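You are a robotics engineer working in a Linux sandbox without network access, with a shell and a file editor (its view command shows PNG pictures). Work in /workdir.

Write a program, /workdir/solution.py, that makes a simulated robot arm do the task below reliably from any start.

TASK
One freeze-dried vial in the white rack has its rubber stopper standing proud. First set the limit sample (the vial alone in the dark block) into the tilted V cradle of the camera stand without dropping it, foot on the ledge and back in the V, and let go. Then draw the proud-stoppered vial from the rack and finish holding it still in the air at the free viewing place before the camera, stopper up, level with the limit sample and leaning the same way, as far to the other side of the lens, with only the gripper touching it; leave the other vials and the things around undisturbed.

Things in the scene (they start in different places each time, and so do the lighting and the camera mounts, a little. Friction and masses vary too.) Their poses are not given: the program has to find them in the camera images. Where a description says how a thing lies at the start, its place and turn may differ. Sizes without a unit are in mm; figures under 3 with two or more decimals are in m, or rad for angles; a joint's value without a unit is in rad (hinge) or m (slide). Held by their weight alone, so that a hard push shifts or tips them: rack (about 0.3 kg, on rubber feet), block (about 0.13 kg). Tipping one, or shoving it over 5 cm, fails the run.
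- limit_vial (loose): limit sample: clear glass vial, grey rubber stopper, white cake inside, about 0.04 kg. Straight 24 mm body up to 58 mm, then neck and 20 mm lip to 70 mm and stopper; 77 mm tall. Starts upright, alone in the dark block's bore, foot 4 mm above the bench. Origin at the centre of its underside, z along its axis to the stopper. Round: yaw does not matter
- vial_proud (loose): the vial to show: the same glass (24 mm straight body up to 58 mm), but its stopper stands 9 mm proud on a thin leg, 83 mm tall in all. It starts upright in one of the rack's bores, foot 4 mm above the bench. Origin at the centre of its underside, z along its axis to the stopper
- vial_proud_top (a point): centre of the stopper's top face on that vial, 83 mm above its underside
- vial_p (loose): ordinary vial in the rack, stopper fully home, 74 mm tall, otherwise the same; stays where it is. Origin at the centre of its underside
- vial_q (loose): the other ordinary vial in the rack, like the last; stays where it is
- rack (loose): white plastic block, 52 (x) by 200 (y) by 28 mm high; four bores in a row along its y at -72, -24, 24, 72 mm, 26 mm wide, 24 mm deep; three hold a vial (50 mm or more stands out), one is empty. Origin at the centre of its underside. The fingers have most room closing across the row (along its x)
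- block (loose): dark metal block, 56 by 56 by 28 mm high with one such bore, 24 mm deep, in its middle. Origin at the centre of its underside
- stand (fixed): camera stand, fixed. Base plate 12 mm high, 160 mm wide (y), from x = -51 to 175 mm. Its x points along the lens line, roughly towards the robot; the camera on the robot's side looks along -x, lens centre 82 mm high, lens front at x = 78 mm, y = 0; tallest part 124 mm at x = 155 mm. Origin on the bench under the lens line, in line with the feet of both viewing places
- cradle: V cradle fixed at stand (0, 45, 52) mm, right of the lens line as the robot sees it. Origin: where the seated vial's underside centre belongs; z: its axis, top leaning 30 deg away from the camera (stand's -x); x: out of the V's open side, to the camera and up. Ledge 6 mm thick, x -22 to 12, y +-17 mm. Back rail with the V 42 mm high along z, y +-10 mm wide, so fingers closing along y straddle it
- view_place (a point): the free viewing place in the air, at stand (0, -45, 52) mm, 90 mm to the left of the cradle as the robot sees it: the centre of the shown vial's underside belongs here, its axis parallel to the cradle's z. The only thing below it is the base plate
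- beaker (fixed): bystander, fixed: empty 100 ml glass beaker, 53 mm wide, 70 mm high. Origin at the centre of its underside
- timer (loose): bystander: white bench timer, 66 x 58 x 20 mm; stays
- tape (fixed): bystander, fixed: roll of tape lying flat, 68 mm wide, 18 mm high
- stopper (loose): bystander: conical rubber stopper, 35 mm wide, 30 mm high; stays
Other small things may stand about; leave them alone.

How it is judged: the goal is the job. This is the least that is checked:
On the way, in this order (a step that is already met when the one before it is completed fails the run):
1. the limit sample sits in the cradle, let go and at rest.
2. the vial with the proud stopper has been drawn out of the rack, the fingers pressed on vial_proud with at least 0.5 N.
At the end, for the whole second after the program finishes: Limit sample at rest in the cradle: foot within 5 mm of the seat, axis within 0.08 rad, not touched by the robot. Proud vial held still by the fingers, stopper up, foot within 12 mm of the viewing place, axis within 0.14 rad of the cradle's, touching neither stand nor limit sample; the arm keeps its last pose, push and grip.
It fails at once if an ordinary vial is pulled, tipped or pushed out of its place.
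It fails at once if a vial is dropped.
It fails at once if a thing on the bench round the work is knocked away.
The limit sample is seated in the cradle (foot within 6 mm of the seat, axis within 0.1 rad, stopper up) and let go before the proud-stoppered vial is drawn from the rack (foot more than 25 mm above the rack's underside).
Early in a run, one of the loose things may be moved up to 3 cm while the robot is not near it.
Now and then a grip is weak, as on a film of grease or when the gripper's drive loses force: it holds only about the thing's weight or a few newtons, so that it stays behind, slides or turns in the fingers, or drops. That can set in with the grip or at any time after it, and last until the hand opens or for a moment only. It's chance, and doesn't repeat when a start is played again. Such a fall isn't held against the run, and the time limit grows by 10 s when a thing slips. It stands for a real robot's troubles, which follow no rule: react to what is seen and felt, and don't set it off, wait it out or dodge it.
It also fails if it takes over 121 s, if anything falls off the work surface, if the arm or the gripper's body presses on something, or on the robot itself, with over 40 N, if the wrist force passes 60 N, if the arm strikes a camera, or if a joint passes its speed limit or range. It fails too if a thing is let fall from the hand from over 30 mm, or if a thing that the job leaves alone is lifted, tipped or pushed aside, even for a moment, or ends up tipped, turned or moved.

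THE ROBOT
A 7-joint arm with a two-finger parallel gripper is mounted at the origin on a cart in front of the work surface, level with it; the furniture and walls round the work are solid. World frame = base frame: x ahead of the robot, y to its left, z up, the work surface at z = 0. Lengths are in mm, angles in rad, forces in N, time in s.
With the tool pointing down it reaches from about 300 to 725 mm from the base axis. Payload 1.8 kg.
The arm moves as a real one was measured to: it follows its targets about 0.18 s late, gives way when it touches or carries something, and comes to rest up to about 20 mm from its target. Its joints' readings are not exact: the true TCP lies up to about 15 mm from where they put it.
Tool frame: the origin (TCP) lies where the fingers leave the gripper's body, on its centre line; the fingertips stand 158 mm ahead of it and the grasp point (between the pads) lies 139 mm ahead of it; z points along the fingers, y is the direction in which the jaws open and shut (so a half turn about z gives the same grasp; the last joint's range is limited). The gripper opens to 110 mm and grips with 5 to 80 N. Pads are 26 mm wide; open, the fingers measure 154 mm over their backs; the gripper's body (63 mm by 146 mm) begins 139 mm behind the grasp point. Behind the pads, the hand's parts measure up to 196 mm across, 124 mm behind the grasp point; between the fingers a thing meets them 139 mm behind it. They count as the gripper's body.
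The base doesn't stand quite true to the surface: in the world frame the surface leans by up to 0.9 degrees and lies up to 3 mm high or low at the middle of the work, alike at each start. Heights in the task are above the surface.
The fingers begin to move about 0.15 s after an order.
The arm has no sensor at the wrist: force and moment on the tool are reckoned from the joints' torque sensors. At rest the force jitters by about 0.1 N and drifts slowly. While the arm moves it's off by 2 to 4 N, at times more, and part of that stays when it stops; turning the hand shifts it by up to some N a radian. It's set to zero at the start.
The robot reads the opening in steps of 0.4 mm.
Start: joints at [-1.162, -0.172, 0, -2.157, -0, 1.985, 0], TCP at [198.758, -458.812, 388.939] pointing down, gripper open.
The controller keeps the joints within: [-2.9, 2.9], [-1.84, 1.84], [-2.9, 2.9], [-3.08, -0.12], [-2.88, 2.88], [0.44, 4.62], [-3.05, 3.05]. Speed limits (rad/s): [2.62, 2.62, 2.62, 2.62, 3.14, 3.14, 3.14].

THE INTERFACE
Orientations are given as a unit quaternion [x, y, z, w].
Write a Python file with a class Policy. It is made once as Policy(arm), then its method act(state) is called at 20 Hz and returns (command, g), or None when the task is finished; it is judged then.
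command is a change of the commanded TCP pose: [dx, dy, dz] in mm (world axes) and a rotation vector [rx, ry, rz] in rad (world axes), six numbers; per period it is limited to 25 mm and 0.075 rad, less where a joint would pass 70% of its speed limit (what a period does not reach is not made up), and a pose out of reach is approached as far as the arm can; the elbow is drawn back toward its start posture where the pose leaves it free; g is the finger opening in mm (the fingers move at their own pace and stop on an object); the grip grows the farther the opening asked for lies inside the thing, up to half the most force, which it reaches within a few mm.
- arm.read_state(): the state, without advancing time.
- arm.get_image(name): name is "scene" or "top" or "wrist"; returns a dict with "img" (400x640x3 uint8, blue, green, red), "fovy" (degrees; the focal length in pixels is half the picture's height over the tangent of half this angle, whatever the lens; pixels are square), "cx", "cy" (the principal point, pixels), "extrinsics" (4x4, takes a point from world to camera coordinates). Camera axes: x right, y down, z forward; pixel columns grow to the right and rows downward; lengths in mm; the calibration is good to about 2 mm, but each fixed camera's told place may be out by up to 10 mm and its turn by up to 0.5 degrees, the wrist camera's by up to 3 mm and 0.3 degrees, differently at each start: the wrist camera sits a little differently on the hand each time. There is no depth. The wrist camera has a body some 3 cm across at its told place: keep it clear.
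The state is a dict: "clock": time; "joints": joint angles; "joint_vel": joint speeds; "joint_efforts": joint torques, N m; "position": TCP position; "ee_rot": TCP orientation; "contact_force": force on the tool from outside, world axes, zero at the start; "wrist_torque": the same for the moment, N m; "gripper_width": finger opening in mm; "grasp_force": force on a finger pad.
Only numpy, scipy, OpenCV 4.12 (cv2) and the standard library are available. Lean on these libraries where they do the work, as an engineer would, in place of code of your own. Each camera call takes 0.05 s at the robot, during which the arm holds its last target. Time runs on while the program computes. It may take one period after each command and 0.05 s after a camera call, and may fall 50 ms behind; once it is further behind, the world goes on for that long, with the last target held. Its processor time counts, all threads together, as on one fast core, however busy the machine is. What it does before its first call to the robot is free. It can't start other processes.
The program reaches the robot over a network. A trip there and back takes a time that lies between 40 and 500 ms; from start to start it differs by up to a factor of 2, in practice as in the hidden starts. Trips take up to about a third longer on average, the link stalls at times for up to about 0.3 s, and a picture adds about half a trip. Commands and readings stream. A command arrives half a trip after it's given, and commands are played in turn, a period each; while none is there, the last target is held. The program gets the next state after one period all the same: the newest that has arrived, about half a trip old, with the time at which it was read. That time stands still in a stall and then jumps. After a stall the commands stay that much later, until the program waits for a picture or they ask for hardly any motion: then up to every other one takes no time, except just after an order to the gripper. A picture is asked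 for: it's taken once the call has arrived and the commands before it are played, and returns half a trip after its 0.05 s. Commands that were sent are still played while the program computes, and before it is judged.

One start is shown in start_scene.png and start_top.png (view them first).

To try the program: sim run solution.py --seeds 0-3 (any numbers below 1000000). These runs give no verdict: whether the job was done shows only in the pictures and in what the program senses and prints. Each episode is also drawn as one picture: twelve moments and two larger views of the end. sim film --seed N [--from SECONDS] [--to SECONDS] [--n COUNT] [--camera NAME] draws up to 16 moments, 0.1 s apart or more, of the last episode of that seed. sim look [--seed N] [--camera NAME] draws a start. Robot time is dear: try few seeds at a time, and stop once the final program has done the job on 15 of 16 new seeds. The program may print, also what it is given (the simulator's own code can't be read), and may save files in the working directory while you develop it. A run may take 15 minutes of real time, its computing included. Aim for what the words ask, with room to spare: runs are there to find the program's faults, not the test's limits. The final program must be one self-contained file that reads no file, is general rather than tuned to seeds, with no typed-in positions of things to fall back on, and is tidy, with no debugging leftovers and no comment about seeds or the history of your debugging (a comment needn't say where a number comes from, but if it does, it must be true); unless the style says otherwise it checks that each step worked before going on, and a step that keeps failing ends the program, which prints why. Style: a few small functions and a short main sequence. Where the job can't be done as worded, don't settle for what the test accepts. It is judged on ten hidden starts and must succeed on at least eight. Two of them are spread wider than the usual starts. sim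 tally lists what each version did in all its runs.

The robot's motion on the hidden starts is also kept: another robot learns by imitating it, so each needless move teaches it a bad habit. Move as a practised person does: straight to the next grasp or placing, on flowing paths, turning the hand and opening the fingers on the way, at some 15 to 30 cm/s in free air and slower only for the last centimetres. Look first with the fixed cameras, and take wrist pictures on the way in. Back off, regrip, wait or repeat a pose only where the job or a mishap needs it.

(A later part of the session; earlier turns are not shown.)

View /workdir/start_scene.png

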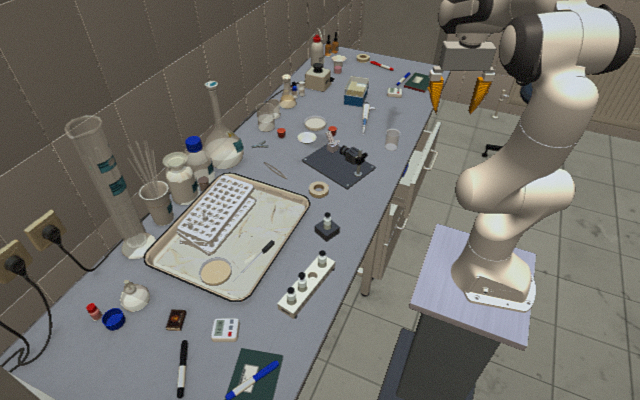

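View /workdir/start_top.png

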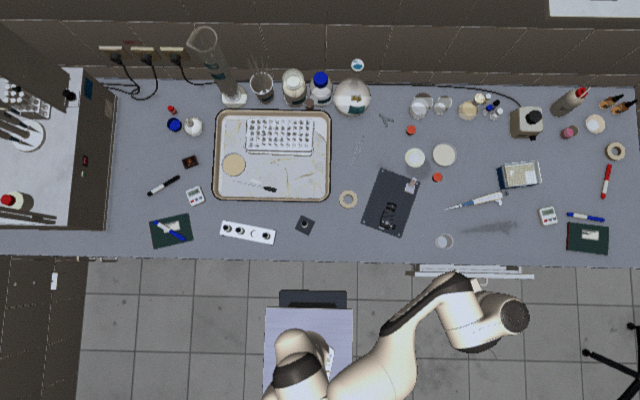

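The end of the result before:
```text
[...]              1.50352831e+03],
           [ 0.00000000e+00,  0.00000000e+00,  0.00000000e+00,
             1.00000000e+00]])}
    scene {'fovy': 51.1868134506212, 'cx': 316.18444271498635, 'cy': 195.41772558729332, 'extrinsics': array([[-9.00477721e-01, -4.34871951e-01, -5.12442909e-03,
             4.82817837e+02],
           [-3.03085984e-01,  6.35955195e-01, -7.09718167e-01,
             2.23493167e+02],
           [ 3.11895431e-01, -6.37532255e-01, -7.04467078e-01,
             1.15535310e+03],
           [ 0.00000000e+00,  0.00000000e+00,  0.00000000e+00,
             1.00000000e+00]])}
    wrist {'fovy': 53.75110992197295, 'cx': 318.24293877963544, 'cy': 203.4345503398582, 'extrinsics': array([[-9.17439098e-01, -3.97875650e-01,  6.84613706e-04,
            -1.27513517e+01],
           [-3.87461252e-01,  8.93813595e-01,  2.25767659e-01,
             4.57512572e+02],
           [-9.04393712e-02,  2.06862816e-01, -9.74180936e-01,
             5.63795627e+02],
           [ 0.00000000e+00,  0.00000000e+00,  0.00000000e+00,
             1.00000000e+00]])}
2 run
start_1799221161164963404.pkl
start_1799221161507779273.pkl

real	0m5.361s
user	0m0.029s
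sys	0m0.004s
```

```bash
cd /workdir; cat > dev/a.py <<'E'
import numpy as np, pickle, glob, cv2
from scipy.spatial.transform import Rotation as R
np.set_printoptions(precision=4,suppress=True)
for k,f in enumerate(sorted(glob.glob('data/start_*'))):
    d=pickle.load(open(f,'rb')); st=d['state']
    T=np.eye(4);T[:3,:3]=R.from_quat(st['ee_rot']).as_matrix();T[:3,3]=st['position']
    print(T); print(np.linalg.inv(T)@np.linalg.inv(d['wrist']['extrinsics']))
    for n in('top','scene'): print(np.linalg.inv(d[n]['extrinsics'])[:3,3])
    # ortho views
    outs=[]
    for n in('top','scene'):
        c=d[n];fo=200/np.tan(np.radians(c['fovy']/2))
        X,Y=np.meshgrid(np.arange(750,250,-1.),np.arange(550,-650,-1.),indexing='ij')
        P=np.stack([X,Y,0*X+12,1+0*X],-1)@c['extrinsics'].T
        outs.append(cv2.remap(c['img'],(fo*P[...,0]/P[...,2]+c['cx']).astype('f4'),(fo*P[...,1]/P[...,2]+c['cy']).astype('f4'),cv2.INTER_CUBIC))
    cv2.imwrite(f'pics/o{k}.png',np.vstack(outs))
E
python3 dev/a.py
```

View /workdir/pics/o0.png

View /workdir/pics/o1.png

```text
[[   0.3975   -0.9176   -0.0038  199.0646]
 [  -0.9176   -0.3975    0.0087 -459.5177]
 [  -0.0095   -0.       -1.      383.975 ]
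 [   0.        0.        0.        1.    ]]
[[  0.0004  -0.9763  -0.2165  71.618 ]
 [  1.       0.0002   0.0008  12.2155]
 [ -0.0007  -0.2165   0.9763 -62.6634]
 [  0.       0.       0.       1.    ]]
[ 326.0241  -45.0153 1549.8799]
[142.155  804.4072 974.9995]
[[   0.3975   -0.9176   -0.0038  199.0647]
 [  -0.9176   -0.3975    0.0087 -459.5167]
 [  -0.0095   -0.       -1.      383.9772]
 [   0.        0.        0.        1.    ]]
[[  0.0004  -0.9763  -0.2165  71.6186]
 [  1.       0.0002   0.0008  12.2184]
 [ -0.0007  -0.2165   0.9763 -62.6612]
 [  0.       0.       0.       1.    ]]
[ 331.2403  -35.9268 1557.6184]
[124.2599 784.8408 976.0326]
```

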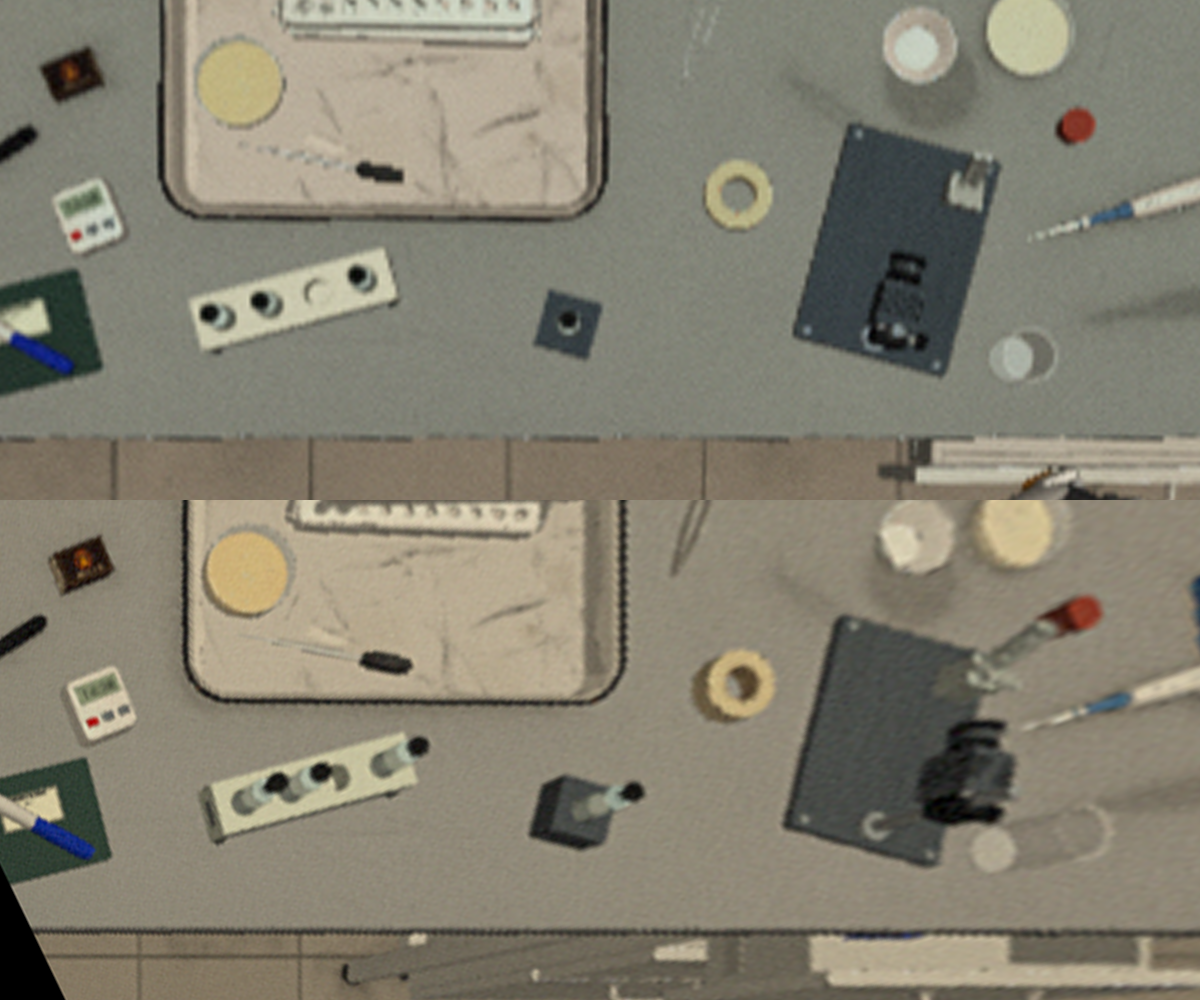

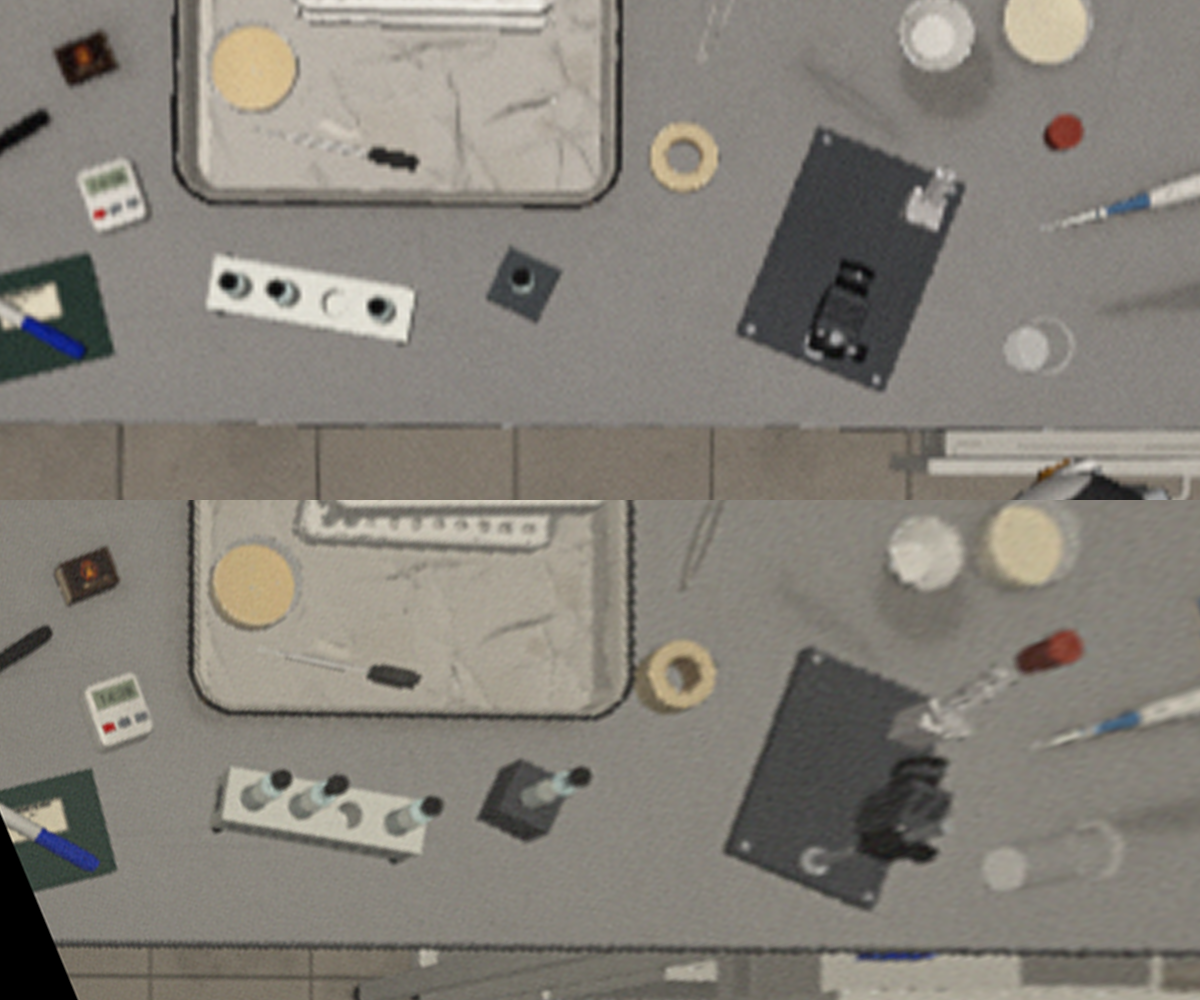

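```bash
cd /workdir; cat > dev/kin.py <<'E'
import numpy as np
from scipy.spatial.transform import Rotation as R
from scipy.optimize import least_squares
np.set_printoptions(precision=3,suppress=True,linewidth=160)
DH=[(0,333,0),(0,0,-1),(0,316,1),(82.5,0,1),(-82.5,384,-1),(0,0,1),(88,0,1)]
Q0=np.array([-1.162,-0.172,0,-2.157,0,1.985,0])
def fk(q,L=0):
    T=np.eye(4)
    for (a,d,al),t in zip(DH,q):
        al*=np.pi/2;ca,sa,c,s=np.cos(al),np.sin(al),np.cos(t),np.sin(t)
        T=T@np.array([[c,-s,0,a],[s*ca,c*ca,-sa,-d*sa],[s*sa,c*sa,ca,d*ca],[0,0,0,1]])
    T[:3,3]+=T[:3,2]*L
    return T
L=fk(Q0)[2,3]-388.939
def tool(yaw,tilt): return R.from_euler('ZY',[yaw,-tilt],degrees=True)*R.from_euler('x',np.pi)
def ik(p,Rm):
    f=lambda q:np.r_[fk(q,L)[:3,3]-p,300*(R.from_matrix(fk(q)[:3,:3])*Rm.inv()).as_rotvec(),0.5*(q[2]-Q0[2])*10]
    q0=Q0.copy();q0[0]=np.arctan2(p[1],p[0])
    r=least_squares(f,q0,bounds=([-2.9,-1.84,-2.9,-3.08,-2.88,.44,-3.05],[2.9,1.84,2.9,-.12,2.88,4.62,3.05]));return r.x,np.linalg.norm(r.fun[:6])
if __name__=='__main__':
    print(L,fk(Q0,L))
    for name,g,yaw,tilts in [('block',[427,-18,55],0,[30,45,60]),('block',[380,0,55],0,[30,45]),('block',[380,0,55],-40,[30,45]),('block',[427,0,55],-60,[45]),('blockup',[400,0,160],0,[30,45]),('cradle',[572,-413,95],-15,[0,15,30]),('cradlefar',[620,-460,95],-15,[0,15,30]),('cradlefarup',[620,-460,180],-15,[0,15,30]),('rack',[430,180,55],105,[30,45]),('rack',[430,180,55],75,[30,45]),('rack',[400,320,55],105,[30,45])]:
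        for t in tilts:
            Rm=tool(yaw,t);p=np.array(g)-139*Rm.as_matrix()[:,2]
            print(name,g,yaw,t,*ik(p,Rm))
E
python3 dev/kin.py
```

```text
190.49688713968766 [[   0.398   -0.918   -0.     198.724]
 [  -0.918   -0.398   -0.    -458.735]
 [   0.       0.      -1.     388.939]
 [   0.       0.       0.       1.   ]]
block [427, -18, 55] 0 30 [ 0.794 -0.209 -0.715 -3.08   0.502  3.488 -0.467] 0.7925537525970686
block [427, -18, 55] 0 45 [ 1.173  1.001 -1.259 -3.08  -0.544  4.509  0.936] 0.347029304981893
block [427, -18, 55] 0 60 [-1.759  1.84   0.898 -3.08  -0.124  4.62  -1.889] 10.712080252827173
block [380, 0, 55] 0 30 [-1.529 -0.662  1.242 -3.08  -1.189  3.918  1.107] 0.7985033663763084
block [380, 0, 55] 0 45 [ 1.364  1.329 -1.301 -3.08  -0.578  4.62   1.29 ] 36.126484712339895
block [380, 0, 55] -40 30 [ 0.106 -0.334  0.    -2.984 -1.294  2.758  2.005] 1.5273744723087515e-13
block [380, 0, 55] -40 45 [ 0.36  -0.267  0.    -3.002 -1.633  2.476  2.549] 1.20411275097e-13
block [427, 0, 55] -60 45 [ 0.426 -0.007  0.    -2.702 -1.238  2.302  2.526] 9.602086790299606e-13
blockup [400, 0, 160] 0 30 [-0.4   -0.902  0.669 -3.08   1.021  2.657 -0.648] 0.3683342824329379
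blockup [400, 0, 160] 0 45 [-0.005 -0.632 -0.129 -2.905 -2.88   3.23   2.75 ] 0.04351170797935771
cradle [572, -413, 95] -15 0 [-0.625  0.593 -0.    -1.512 -0.     2.105 -0.364] 1.531519642028243e-13
cradle [572, -413, 95] -15 15 [-0.653  0.41   0.    -1.897  0.176  2.542 -0.525] 2.809617836495794e-13
cradle [572, -413, 95] -15 30 [-0.625  0.337  0.    -2.118  0.761  2.881 -1.062] 2.1081655840677748e-13
cradlefar [620, -460, 95] -15 0 [-0.638  0.868  0.    -1.042 -0.     1.91  -0.377] 5.766123573163861e-12
cradlefar [620, -460, 95] -15 15 [-0.669  0.601  0.    -1.583  0.156  2.419 -0.512] 1.8053663794558124e-13
cradlefar [620, -460, 95] -15 30 [-0.659  0.498  0.    -1.87   0.613  2.798 -0.933] 3.2226652643660626e-12
cradlefarup [620, -460, 180] -15 0 [-0.638  0.854 -0.    -0.849 -0.     1.703 -0.377] 2.1005813254648017e-13
cradlefarup [620, -460, 180] -15 15 [-0.673  0.508  0.    -1.507  0.134  2.252 -0.483] 1.829535848612405e-13
cradlefarup [620, -460, 180] -15 30 [-0.681  0.364  0.    -1.852  0.454  2.659 -0.776] 5.568716138796537e-13
rack [430, 180, 55] 105 30 [ 0.129  0.1   -0.    -2.442  0.739  2.315 -2.277] 2.480769688165749e-12
rack [430, 180, 55] 105 45 [-0.022  0.237 -0.    -2.347  0.897  2.089 -2.517] 3.4890810678785727e-13
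rack [430, 180, 55] 75 30 [ 0.23  -0.049 -0.    -2.669  1.096  2.623 -2.053] 2.9791016440011734e-12
rack [430, 180, 55] 75 45 [ 0.05   0.023 -0.    -2.668  1.404  2.39  -2.488] 1.0633131676077444e-13
rack [400, 320, 55] 105 30 [ 0.461  0.121 -0.    -2.434  0.89   2.459 -2.105] 8.471309057128294e-14
rack [400, 320, 55] 105 45 [ 0.31   0.211 -0.    -2.399  1.135  2.249 -2.435] 2.3728551808787027e-13
```

```bash
cd /workdir; cat > dev/probe1.py <<'E'
import numpy as np, pickle
from scipy.spatial.transform import Rotation as R
def tool(yaw,tilt): return R.from_euler('ZY',[yaw,-tilt],degrees=True)*R.from_euler('x',np.pi)
class Policy:
    def __init__(s, arm):
        s.arm=arm; s.gen=s.main(); s.log=[]; s.pics=[]; s.g=110
    def act(s, st):
        s.st=st
        c=next(s.gen,None)
        if c is None:
            pickle.dump((s.log,s.pics),open('/workdir/data/p1.pkl','wb')); return None
        s.log.append((st,s.p.copy(),s.r.as_quat(),s.g))
        return c,s.g
    def go(s,gp,r,T,back=0):
        p=np.array(gp,float)-(139+back)*r.as_matrix()[:,2]
        p0,r0=s.p.copy(),s.r; rv=(r*r0.inv()).as_rotvec(); n=int(T*20)
        for i in range(1,n+1):
            u=i/n;u=u*u*(3-2*u)
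            pn=p0+(p-p0)*u; rn=R.from_rotvec(rv*u)*r0
            c=np.r_[pn-s.p,(rn*s.r.inv()).as_rotvec()]; s.p,s.r=pn,rn
            yield c
    def wait(s,n):
        for i in range(n): yield np.zeros(6)
    def pic(s,n='wrist'):
        t=s.st['clock'];d=s.arm.get_image(n); d['st']=s.arm.read_state(); d['t0']=t; d['name']=n; d['k']=len(s.log); s.pics.append(d)
    def main(s):
        s.p=np.array([198.758,-458.812,388.939]); s.r=tool(np.degrees(-1.162),0)
        s.pic('top');s.pic('scene')
        s.g=60
        yield from s.go([550,-400,170],tool(-15,15),2)
        s.pic(); yield from s.wait(15); s.pic()
        yield from s.go([427,-18,55],tool(-65,42),2.5,90)
        s.pic(); yield from s.wait(15); s.pic()
        for k in range(5):
            yield from s.go([427+2*(k+1),-18,55],tool(-65,42),.1,90); yield from s.wait(10)
        yield from s.go([427,-18,55],tool(-65,42),.5,60); yield from s.wait(10); s.pic()
        s.g=24
        yield from s.go([427,-18,200],tool(-65,42),1); s.pic()
        s.g=60
        yield from s.go([452,150,180],tool(104,42),3.5); s.pic()
        yield from s.go([452,255,55],tool(104,42),1,100); yield from s.wait(15); s.pic()
        yield from s.wait(1)
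E
sim run dev/probe1.py --seeds 0
cat > dev/b.py <<'E'
import numpy as np, pickle, cv2
from scipy.spatial.transform import Rotation as R
np.set_printoptions(precision=1,suppress=True,linewidth=200)
log,pics=pickle.load(open('data/p1.pkl','rb'))
for i,(st,p,q,g) in enumerate(log):
    if i%3==0: print(i,round(st['clock'],2),p,st['position']-p,(R.from_quat(st['ee_rot'])*R.from_quat(q).inv()).as_rotvec()*1000,st['contact_force'],st['gripper_width'])
w=[d for d in pics if d['name']=='wrist']
for d in w:
    st=d['st'];T=np.eye(4);T[:3,:3]=R.from_quat(st['ee_rot']).as_matrix();T[:3,3]=st['position']
    print(d['k'],d['t0'],st['clock'],(np.linalg.inv(T)@np.linalg.inv(d['extrinsics']))[:3,3])
cv2.imwrite('pics/w.png',np.vstack([np.hstack([w[a]['img'],w[b]['img']]) for a,b in[(0,1),(3,4),(6,7)]]))
E
python3 dev/b.py
```

View /workdir/pics/w.png

```text
seed 0: ran (23.97 s)
  peaks (forces smoothed over 0.04 s; joint_speed as a share of its limit): {'wrist_N': 1.14, 'joint_speed': 0.7}
seed 0 drawn, picture: /workdir/pics/film_3_0.png
1 run
0 0.0 [ 199.3 -458.7  388.8] [-0.3 -0.8 -4.8] [ 9.   4.2 -1.7] [0. 0. 0.] 110.376
3 1.15 [ 207.6 -456.9  386.6] [-8.6 -2.6 -2.6] [ 13.6   9.6 -25. ] [ 0.2 -0.3 -0.1] 110.376
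6 1.29 [ 224.4 -453.3  382.1] [-25.4  -6.2   1.9] [ 22.9  20.7 -72.6] [ 0.2 -0.4 -0.1] 110.376
9 1.4 [ 248.2 -448.2  375.7] [-49.1 -11.4   8.3] [  36.1   36.4 -139.7] [ 0.2 -0.3 -0.1] 110.376
12 1.53 [ 277.3 -441.9  367.9] [-78.1 -17.6  16.1] [  52.1   55.7 -221.7] [-0.4 -0.4  0.1] 96.39
15 1.74 [ 310.2 -434.8  359.1] [-103.1  -22.1   24.2] [  67.1   77.8 -295.5] [-0.   0.7 -1.6] 60.480000000000004
18 1.9 [ 345.1 -427.3  349.8] [-119.7  -26.3   30.4] [  71.    93.2 -344.6] [-1.5 -0.4 -0.9] 60.102000000000004
21 2.02 [ 380.7 -419.7  340.3] [-135.6  -29.7   34.9] [  78.4  104.4 -393.1] [-3.6  1.2 -1.2] 60.102000000000004
24 2.18 [ 415.1 -412.2  331.1] [-136.7  -29.3   34.9] [  78.7  105.5 -400. ] [-2.6  0.6 -0.6] 60.102000000000004
27 2.29 [ 446.9 -405.4  322.6] [-145.1  -30.2   36.5] [  82.3  110.2 -423.9] [-4.   1.3 -0.9] 60.102000000000004
30 2.5 [ 474.4 -399.5  315.2] [-126.7  -22.1   28.4] [  69.1   96.2 -366. ] [-3.7 -0.2 -3.4] 60.102000000000004
33 2.6 [ 496.  -394.8  309.4] [-126.2  -19.9   27.1] [  67.5   95.7 -360.6] [-4.4  0.1 -2.8] 60.102000000000004
36 2.77 [ 510.2 -391.8  305.6] [-101.8  -13.1   20.6] [  52.5   79.6 -287.1] [-6.   1.  -1.9] 60.102000000000004
39 2.95 [ 515.2 -390.7  304.3] [-71.1  -6.4  12.4] [  36.    60.3 -199. ] [-4.4  0.  -0.4] 60.102000000000004
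42 3.68 [ 515.2 -390.7  304.3] [-4.3  4.  -7.7] [  5.8  22.6 -11.8] [-8.  -1.2 -3.3] 60.102000000000004
45 3.88 [ 515.2 -390.7  304.3] [-3.8  3.6 -7. ] [  4.4  21.3 -10.3] [-7.7 -1.7 -3.2] 60.102000000000004
48 3.99 [ 515.2 -390.7  304.3] [-3.7  3.5 -6.8] [  4.2  21.  -10.2] [-8.  -1.1 -3. ] 60.102000000000004
51 4.17 [ 515.2 -390.7  304.3] [-3.7  3.6 -6.8] [  4.4  20.8 -10. ] [-8.  -0.8 -3.1] 60.102000000000004
54 4.32 [ 515.2 -390.7  304.3] [-3.7  3.5 -6.8] [ 5.3 20.  -9.7] [-7.7 -0.9 -3.4] 60.102000000000004
57 5.08 [ 513.7 -385.4  303.4] [-2.2 -2.1 -6.3] [ 9.1 23.6 -1. ] [-8.  -1.3 -3.2] 60.102000000000004
60 5.23 [ 509.2 -370.4  301.1] [  2.3 -17.2  -4. ] [18.5 34.4 24.1] [-8.1 -1.4 -3.1] 60.102000000000004
63 5.34 [ 502.2 -346.9  297.5] [  9.3 -40.7  -0.4] [33.3 51.3 63.2] [-8.  -1.4 -3.2] 60.102000000000004
66 5.54 [ 493.  -316.4  292.8] [ 18.7 -70.9   4.3] [ 52.6  72.7 113.9] [-8.1 -1.9 -3.6] 60.102000000000004
69 5.66 [ 482.2 -280.2  287.2] [  31.5 -105.8   10.1] [ 72.2  94.3 175.9] [-8.  -2.1 -2.7] 60.102000000000004
72 5.83 [ 470.  -239.5  280.9] [  46.5 -138.9   11.9] [ 87.5 110.6 237.4] [-7.2 -1.3 -3.1] 60.102000000000004
75 6.0 [ 457.  -195.8  274.1] [  58.7 -164.7   12.3] [108. 124. 280.] [-5.7 -1.4 -3.4] 60.102000000000004
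78 6.12 [ 443.3 -150.2  267.1] [  69.5 -190.2   15.6] [127.6 137.1 319.6] [-5.9 -2.1 -3.9] 60.102000000000004
81 6.28 [ 429.6 -104.3  260. ] [  74.8 -197.9   17.4] [132.1 147.2 331. ] [-5.2 -1.2 -3.6] 60.102000000000004
84 6.42 [416.1 -59.2 253. ] [  77.6 -204.4   19.4] [135.8 158.1 342.2] [-6.2 -1.  -2.1] 60.102000000000004
87 6.54 [403.3 -16.3 246.4] [  80.3 -212.    21.3] [143.1 167.7 357.9] [-5.1 -1.6 -3.3] 60.102000000000004
90 6.75 [391.5  23.  240.3] [  73.2 -180.7   18.3] [142.3 150.6 323.3] [-4.7 -0.4 -3.5] 60.102000000000004
93 6.9 [381.2  57.5 235. ] [  68.7 -164.2   17.1] [148.4 141.1 308.7] [-3.3 -1.4 -0.7] 60.102000000000004
96 7.05 [372.7  85.8 230.6] [  61.9 -142.8   14.5] [153.1 121.9 291.5] [-3.4 -0.2 -3.3] 60.102000000000004
99 7.2 [366.5 106.6 227.4] [  50.7 -121.7    9.9] [131.9 116.7 254.8] [-1.3  1.3 -5.1] 60.102000000000004
102 7.33 [363.  118.5 225.5] [ 39.7 -99.8   6.6] [106.1 106.  210.1] [-2.5 -1.5 -5.3] 60.102000000000004
105 7.49 [362.2 120.9 225.2] [ 24.2 -66.4   1.9] [ 71.5  79.2 148.3] [-0.8  0.7 -3.7] 60.102000000000004
108 8.27 [362.2 120.9 225.2] [-2.  -1.7 -6.2] [10.9 12.2 21.3] [-0.4 -1.8 -4.2] 60.102000000000004
111 8.42 [362.2 120.9 225.2] [-2.3 -1.6 -6.8] [12.2 13.9 20.5] [-0.7 -2.2 -3.4] 60.102000000000004
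114 8.5 [362.2 120.9 225.2] [-2.3 -1.6 -6.9] [12.3 14.1 20.4] [-0.4 -2.1 -3.4] 60.102000000000004
117 8.72 [362.2 120.9 225.2] [-2.4 -1.7 -7. ] [12.1 13.6 16.5] [-0.5 -2.2 -3.8] 60.102000000000004
120 8.87 [363.2 120.9 225.2] [-3.2 -2.  -6.7] [10.4 12.  15.2] [-0.4 -1.6 -4. ] 60.102000000000004
123 9.65 [364.2 120.9 225.2] [-4.4 -1.4 -7.7] [16.5 17.8 12.8] [-0.6 -2.9 -4.5] 60.102000000000004
126 9.82 [364.2 120.9 225.2] [-4.4 -1.4 -7.7] [16.6 17.9 12.8] [-0.5 -3.1 -4.5] 60.102000000000004
129 9.96 [364.2 120.9 225.2] [-4.4 -1.4 -7.7] [16.4 17.8 12.9] [-0.7 -3.5 -4.4] 60.102000000000004
132 10.1 [365.2 120.9 225.2] [-4.5 -1.7 -6.9] [12.3 14.2 14.2] [-0.6 -1.5 -4. ] 60.102000000000004
135 10.27 [366.2 120.9 225.2] [-4.7 -2.  -6.2] [11.2 12.8 14. ] [-0.  -2.  -4.8] 60.102000000000004
138 10.42 [366.2 120.9 225.2] [-4.7 -1.9 -6.3] [12.3 13.8 13.5] [-0.  -1.8 -4.6] 60.102000000000004
141 10.55 [366.2 120.9 225.2] [-4.8 -1.8 -6.5] [12.7 14.5 13.3] [-0.2 -1.4 -4.8] 60.102000000000004
144 10.69 [367.2 120.9 225.2] [-5.4 -1.8 -6.3] [11.7 13.8 13.8] [ 0.2 -1.4 -4.8] 60.102000000000004
147 10.87 [368.2 120.9 225.2] [-5.2 -1.9 -6.1] [12.3 14.  13.4] [-0.5 -1.2 -3.6] 60.102000000000004
150 11.0 [368.2 120.9 225.2] [-4.9 -1.8 -6.3] [13.6 15.5 12.7] [-0.1 -1.1 -4.7] 60.102000000000004
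153 11.12 [368.2 120.9 225.2] [-5.  -1.7 -6.5] [14.1 16.3 12.5] [-0.5 -1.6 -4.8] 60.102000000000004
156 11.31 [369.2 120.9 225.2] [-5.8 -1.7 -6.3] [13.1 15.6 13.1] [-1.2 -1.5 -5.3] 60.102000000000004
159 11.44 [370.2 120.9 225.2] [-5.8 -1.7 -6. ] [13.  15.2 13.1] [-1.2 -1.4 -5.6] 60.102000000000004
162 11.61 [370.2 120.9 225.2] [-5.2 -1.7 -6.2] [14.3 16.6 12.3] [-1.2 -1.1 -5.4] 60.102000000000004
165 11.76 [370.2 120.9 225.2] [-5.3 -1.6 -6.4] [14.8 17.6 12.1] [-0.9 -1.5 -5.2] 60.102000000000004
168 11.92 [371.2 120.9 225.2] [-5.9 -1.5 -6.3] [14.2 17.  12.6] [ 0.3 -1.1 -5.5] 60.102000000000004
171 12.03 [372.2 120.9 225.2] [-6.1 -1.5 -6. ] [14.2 16.8 12.6] [ 0.3 -1.7 -6.1] 60.102000000000004
174 12.2 [372.2 120.9 225.2] [-5.4 -1.6 -6.2] [15.2 18.  11.9] [ 0.3 -1.5 -6. ] 60.102000000000004
177 12.35 [372.2 120.9 225.2] [-5.4 -1.4 -6.4] [15.6 18.8 11.7] [-0.3 -0.9 -5.5] 60.102000000000004
180 12.51 [372.2 120.4 224.6] [-5.1 -0.9 -5.7] [15.1 18.4 12.2] [ 0.4 -0.9 -5.3] 60.102000000000004
183 12.67 [371.7 114.5 217.3] [-3.5  5.   1.8] [15.3 18.2 12.1] [ 0.4 -0.9 -5.6] 60.102000000000004
186 12.81 [371.1 106.6 207.7] [-2.4 12.8 11.2] [16.  19.2 11.6] [ 0.8 -0.3 -5.4] 60.102000000000004
189 12.95 [370.7 102.7 202.9] [-2.  16.9 15.8] [16.2 19.8 11.4] [ 0.7 -1.1 -5.1] 60.102000000000004
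192 13.11 [370.7 102.7 202.9] [-2.  16.8 15.6] [16.  19.1 12. ] [ 0.6 -0.7 -4.8] 60.102000000000004
195 13.25 [370.7 102.7 202.9] [-0.5 14.2 13.9] [12.  14.5 12.4] [-0.8 -1.4 -5.5] 60.102000000000004
198 13.33 [370.7 102.7 202.9] [ 0.7 10.6 11.2] [ 6.9 13.  10.2] [-2.5 -1.5 -4.2] 60.102000000000004
201 14.2 [371.2 101.7 205.7] [-0.4  1.1 -6.6] [ 0.5 25.   0.5] [-0.8 -1.3 -4.8] 60.102000000000004
204 14.35 [373.4  97.  218.6] [ -2.6   5.7 -19.5] [ 0.6 25.   0.3] [-0.9 -1.2 -4.8] 60.102000000000004
207 14.5 [376.7  89.9 238.2] [ -5.9  12.8 -39.1] [ 0.6 24.9  0.3] [-0.9 -1.3 -4.7] 60.102000000000004
210 14.62 [380.5  81.8 260.6] [ -9.7  20.9 -61.5] [ 0.7 25.   0.3] [-0.9 -1.3 -4.8] 60.102000000000004
213 14.8 [384.   74.2 281.6] [-12.6  27.2 -81.8] [ 3.9 24.1 -4.3] [-0.6 -1.2 -5.6] 26.838
216 14.94 [386.7  68.5 297.2] [-12.1  28.8 -91.2] [ 6.3 17.8 -7.2] [ 0.  -0.9 -6.8] 24.192
219 15.05 [387.7  66.3 303.3] [ -9.3  26.  -86.4] [ 9.4 17.1 -5.7] [-0.9 -2.5 -4.9] 24.192
222 15.78 [388.2  66.3 303.2] [ 2.8  0.1 -9.1] [  2.6 -10.  -14. ] [ 2.1 -0.5 -5.7] 23.814
225 15.97 [389.5  66.2 302.9] [ 1.3  0.6 -8.8] [  2.9  -9.7 -58.9] [ 1.5 -0.  -5.7] 23.814
228 16.12 [391.6  66.  302.4] [-0.8  0.8 -8.3] [   3.3   -9.5 -131.3] [ 1.3 -0.  -5.9] 23.814
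231 16.27 [394.5  65.8 301.7] [-3.6  1.  -7.7] [   3.7   -9.3 -227.7] [ 1.4  0.  -5.7] 24.57
234 16.38 [397.9  65.5 300.9] [-7.1  1.5 -6.9] [   2.8   -6.  -341.3] [ 0.4 -0.3 -5.8] 52.164
237 16.58 [402.   65.2 300. ] [-10.    2.5  -5.6] [  -5.1    9.5 -445.8] [-0.1 -1.  -5.8] 59.724000000000004
240 16.73 [406.4  64.9 299. ] [-9.4  3.8 -4.5] [  -4.8   12.2 -531.5] [-1.1 -1.  -4.7] 60.102000000000004
243 16.83 [411.3  64.5 297.9] [-11.1   4.   -4.2] [  -4.    13.4 -636.8] [-0.8 -1.2 -4.5] 60.102000000000004
246 17.02 [416.5  64.1 296.7] [-11.5   4.3  -4.4] [  -1.6   15.4 -674.7] [-2.6 -1.4 -4.1] 60.102000000000004
249 17.18 [421.9  63.7 295.4] [-13.4   5.6  -3.8] [   1.2   16.  -713.2] [-3.6 -1.4 -5.5] 60.102000000000004
252 17.3 [427.4  63.3 294.2] [-16.    6.   -2.6] [   3.    15.7 -773.9] [-3.6 -0.9 -5.3] 60.102000000000004
255 17.48 [433.   62.9 292.9] [-18.2   4.5   0.2] [   6.1   10.6 -762.4] [-5.7 -3.7 -5.9] 60.102000000000004
258 17.62 [438.5  62.5 291.6] [-22.9   3.5   3.3] [   8.4    5.4 -796.2] [-6.1 -3.  -5.7] 60.102000000000004
261 17.77 [443.9  62.1 290.3] [-29.8   3.2   3.4] [   9.5    8.  -792.3] [-7.6 -2.1 -5.6] 60.102000000000004
264 17.91 [449.2  61.7 289.1] [-31.4  -0.2   3.6] [   5.9   11.8 -840.9] [-6.4 -4.2 -5.6] 60.102000000000004
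267 18.03 [454.2  61.3 288. ] [-30.7  -4.    3.6] [  -4.1    8.5 -934.3] [-5.8 -4.8 -3.8] 60.102000000000004
270 18.23 [458.8  60.9 286.9] [-24.1  -1.3   7.1] [  -2.5   -8.2 -955.9] [-9.  -5.7 -4.9] 60.102000000000004
273 18.35 [463.   60.6 286. ] [-21.9  -2.    8.7] [  -13.2   -28.6 -1009.7] [-8.5 -6.5 -6.1] 60.102000000000004
276 18.53 [466.6  60.3 285.1] [-15.1  -7.    9.7] [ -47.2  -55.2 -967.2] [-7.  -6.6 -3. ] 60.102000000000004
279 18.68 [469.7  60.1 284.4] [-15.8  -9.    8.2] [ -58.2  -48.3 -914. ] [-9.2 -6.9 -4.4] 60.102000000000004
282 18.75 [472.1  59.9 283.9] [-18.7  -8.3   8. ] [ -51.7  -42.2 -927.2] [-8.4 -8.4 -5.9] 60.102000000000004
285 18.96 [473.7  59.8 283.5] [-22.   -5.1   7.2] [ -32.5  -25.3 -778.3] [ -6.5 -10.4  -5.4] 60.102000000000004
288 19.12 [474.4  59.8 283.3] [-20.5  -3.4   7.8] [ -20.6  -19.3 -662.6] [-7.5 -8.  -4.4] 60.102000000000004
291 19.95 [475.   60.9 281.9] [-10.9  -0.6  10.9] [  16.6  -15.2 -345.9] [ -7.  -10.7  -4.2] 60.102000000000004
294 20.07 [477.   66.  275.4] [-13.   -5.8  17. ] [  13.9  -15.3 -345.3] [-6.5 -9.6 -4. ] 60.102000000000004
297 20.25 [480.2  73.9 265.5] [-16.2 -13.7  26.8] [  13.   -15.4 -345.2] [-6.6 -9.7 -4. ] 60.102000000000004
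300 20.43 [483.8  82.8 254.2] [-19.9 -22.5  38.2] [  14.6  -14.3 -344.6] [ -5.6 -10.1  -4.5] 60.102000000000004
303 20.57 [487.2  91.2 243.6] [-24.2 -29.9  47.7] [  19.9   -6.9 -337.2] [ -5.5 -10.5  -4.2] 60.102000000000004
306 20.66 [489.7  97.4 235.7] [-27.1 -34.9  52.8] [  19.5   -0.9 -331.4] [ -5.1 -11.   -5. ] 60.102000000000004
309 20.88 [490.7  99.8 232.6] [-23.6 -27.5  42.8] [  22.4    3.6 -327.7] [ -7.7 -11.3  -4.8] 60.102000000000004
312 20.98 [490.7  99.8 232.6] [-20.8 -19.9  34.3] [  22.5    4.8 -326.2] [ -7.7 -11.   -4. ] 60.102000000000004
315 21.17 [490.7  99.8 232.6] [-17.1  -7.8  20.7] [  20.3    6.7 -323.8] [ -7.3 -10.5  -3.8] 60.102000000000004
318 21.32 [490.7  99.8 232.6] [-15.3  -1.2  12.5] [  16.3    7.5 -322. ] [-8.2 -9.3 -4.6] 60.102000000000004
321 21.44 [490.7  99.8 232.6] [-14.7   0.5  10.2] [  13.1    7.9 -321.7] [-6.9 -9.2 -4.6] 60.102000000000004
324 21.62 [490.7  99.8 232.6] [-13.9  -0.3   9.7] [  13.2    7.7 -322.6] [ -6.7 -10.1  -5.6] 60.102000000000004
40 3.0 3.6417 [ 63.2  17.5 -68.3]
55 4.3667 4.9167 [ 71.5  12.3 -62.7]
105 7.4917 8.1083 [ 77.6  13.4 -57.7]
120 8.8667 9.45 [ 72.   12.4 -63.1]
200 13.425 14.125 [ 71.6  12.4 -62.3]
220 15.1 15.7083 [ 62.4  10.8 -56.7]
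290 19.2333 19.9 [ 71.3  11.7 -62.1]
325 21.6667 22.15 [ 71.9  12.1 -62.7]
```

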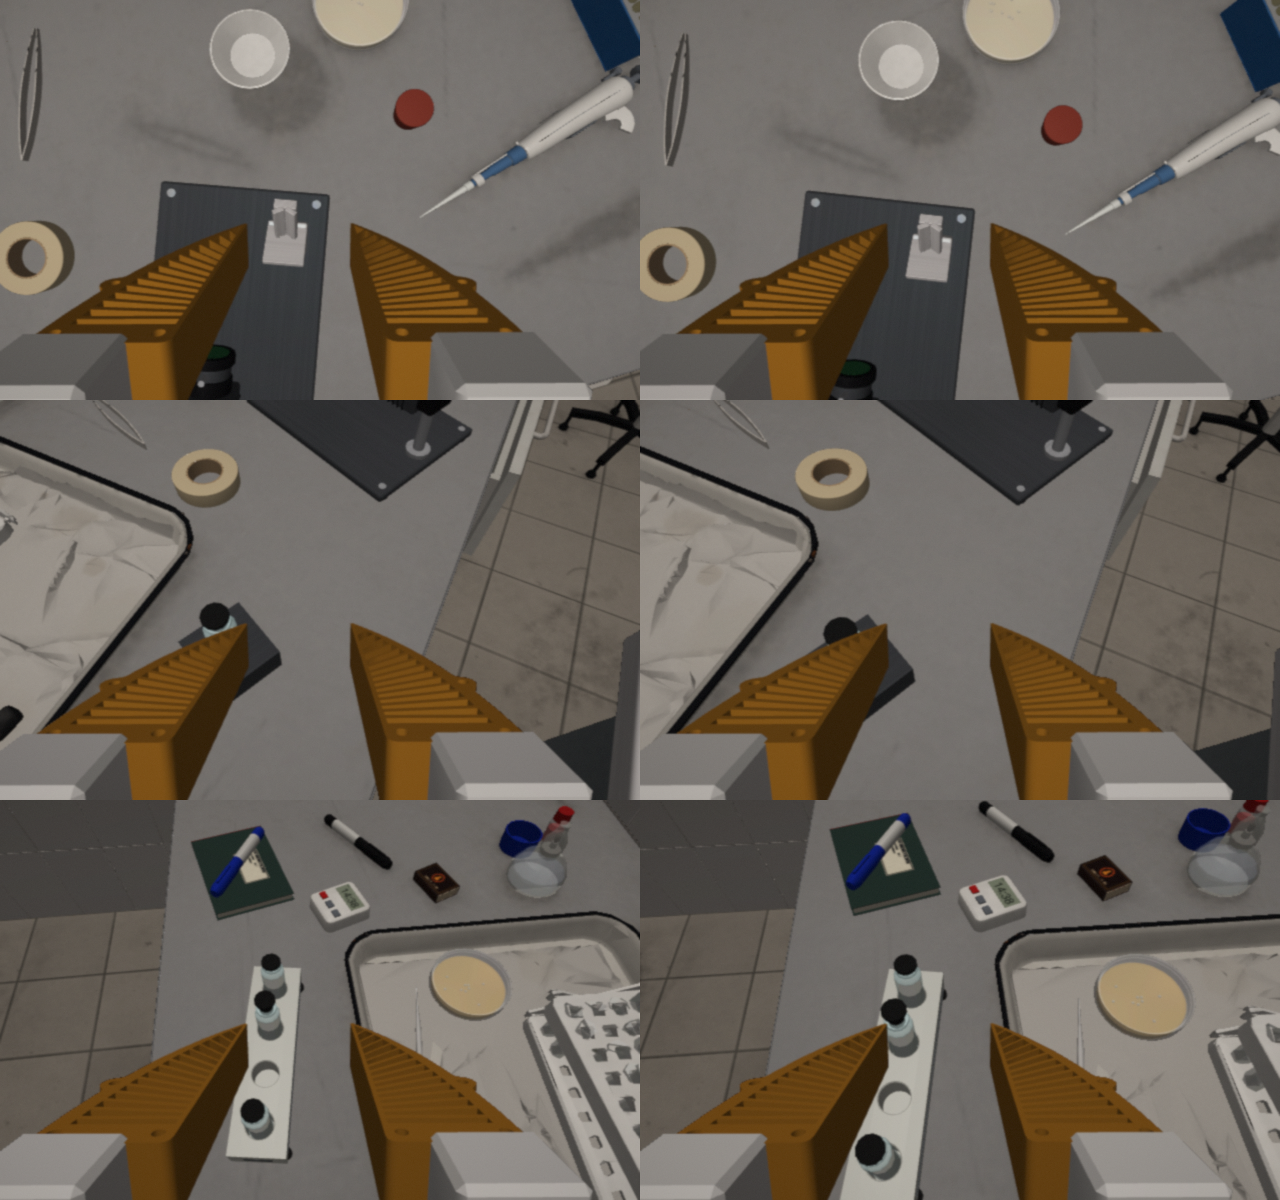

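```bash
cd /workdir; cat > dev/c.py <<'E'
import numpy as np, pickle, cv2
log,pics=pickle.load(open('data/p1.pkl','rb'))
w=[d for d in pics if d['name']=='wrist']
def z(i,x,y): return cv2.resize(np.clip(w[i]['img'][y:y+130,x:x+130]*1.4,0,255).astype('u1'),None,fx=4,fy=4,interpolation=cv2.INTER_CUBIC)
cv2.imwrite('pics/w.png',np.vstack([np.hstack([z(1,225,175),z(2,165,185),z(7,200,145)]),np.hstack([z(0,225,175),z(5,180,230),z(7,180,270)])]))
E
python3 dev/c.py
```

View /workdir/pics/w.png

View /workdir/pics/film_3_0.png

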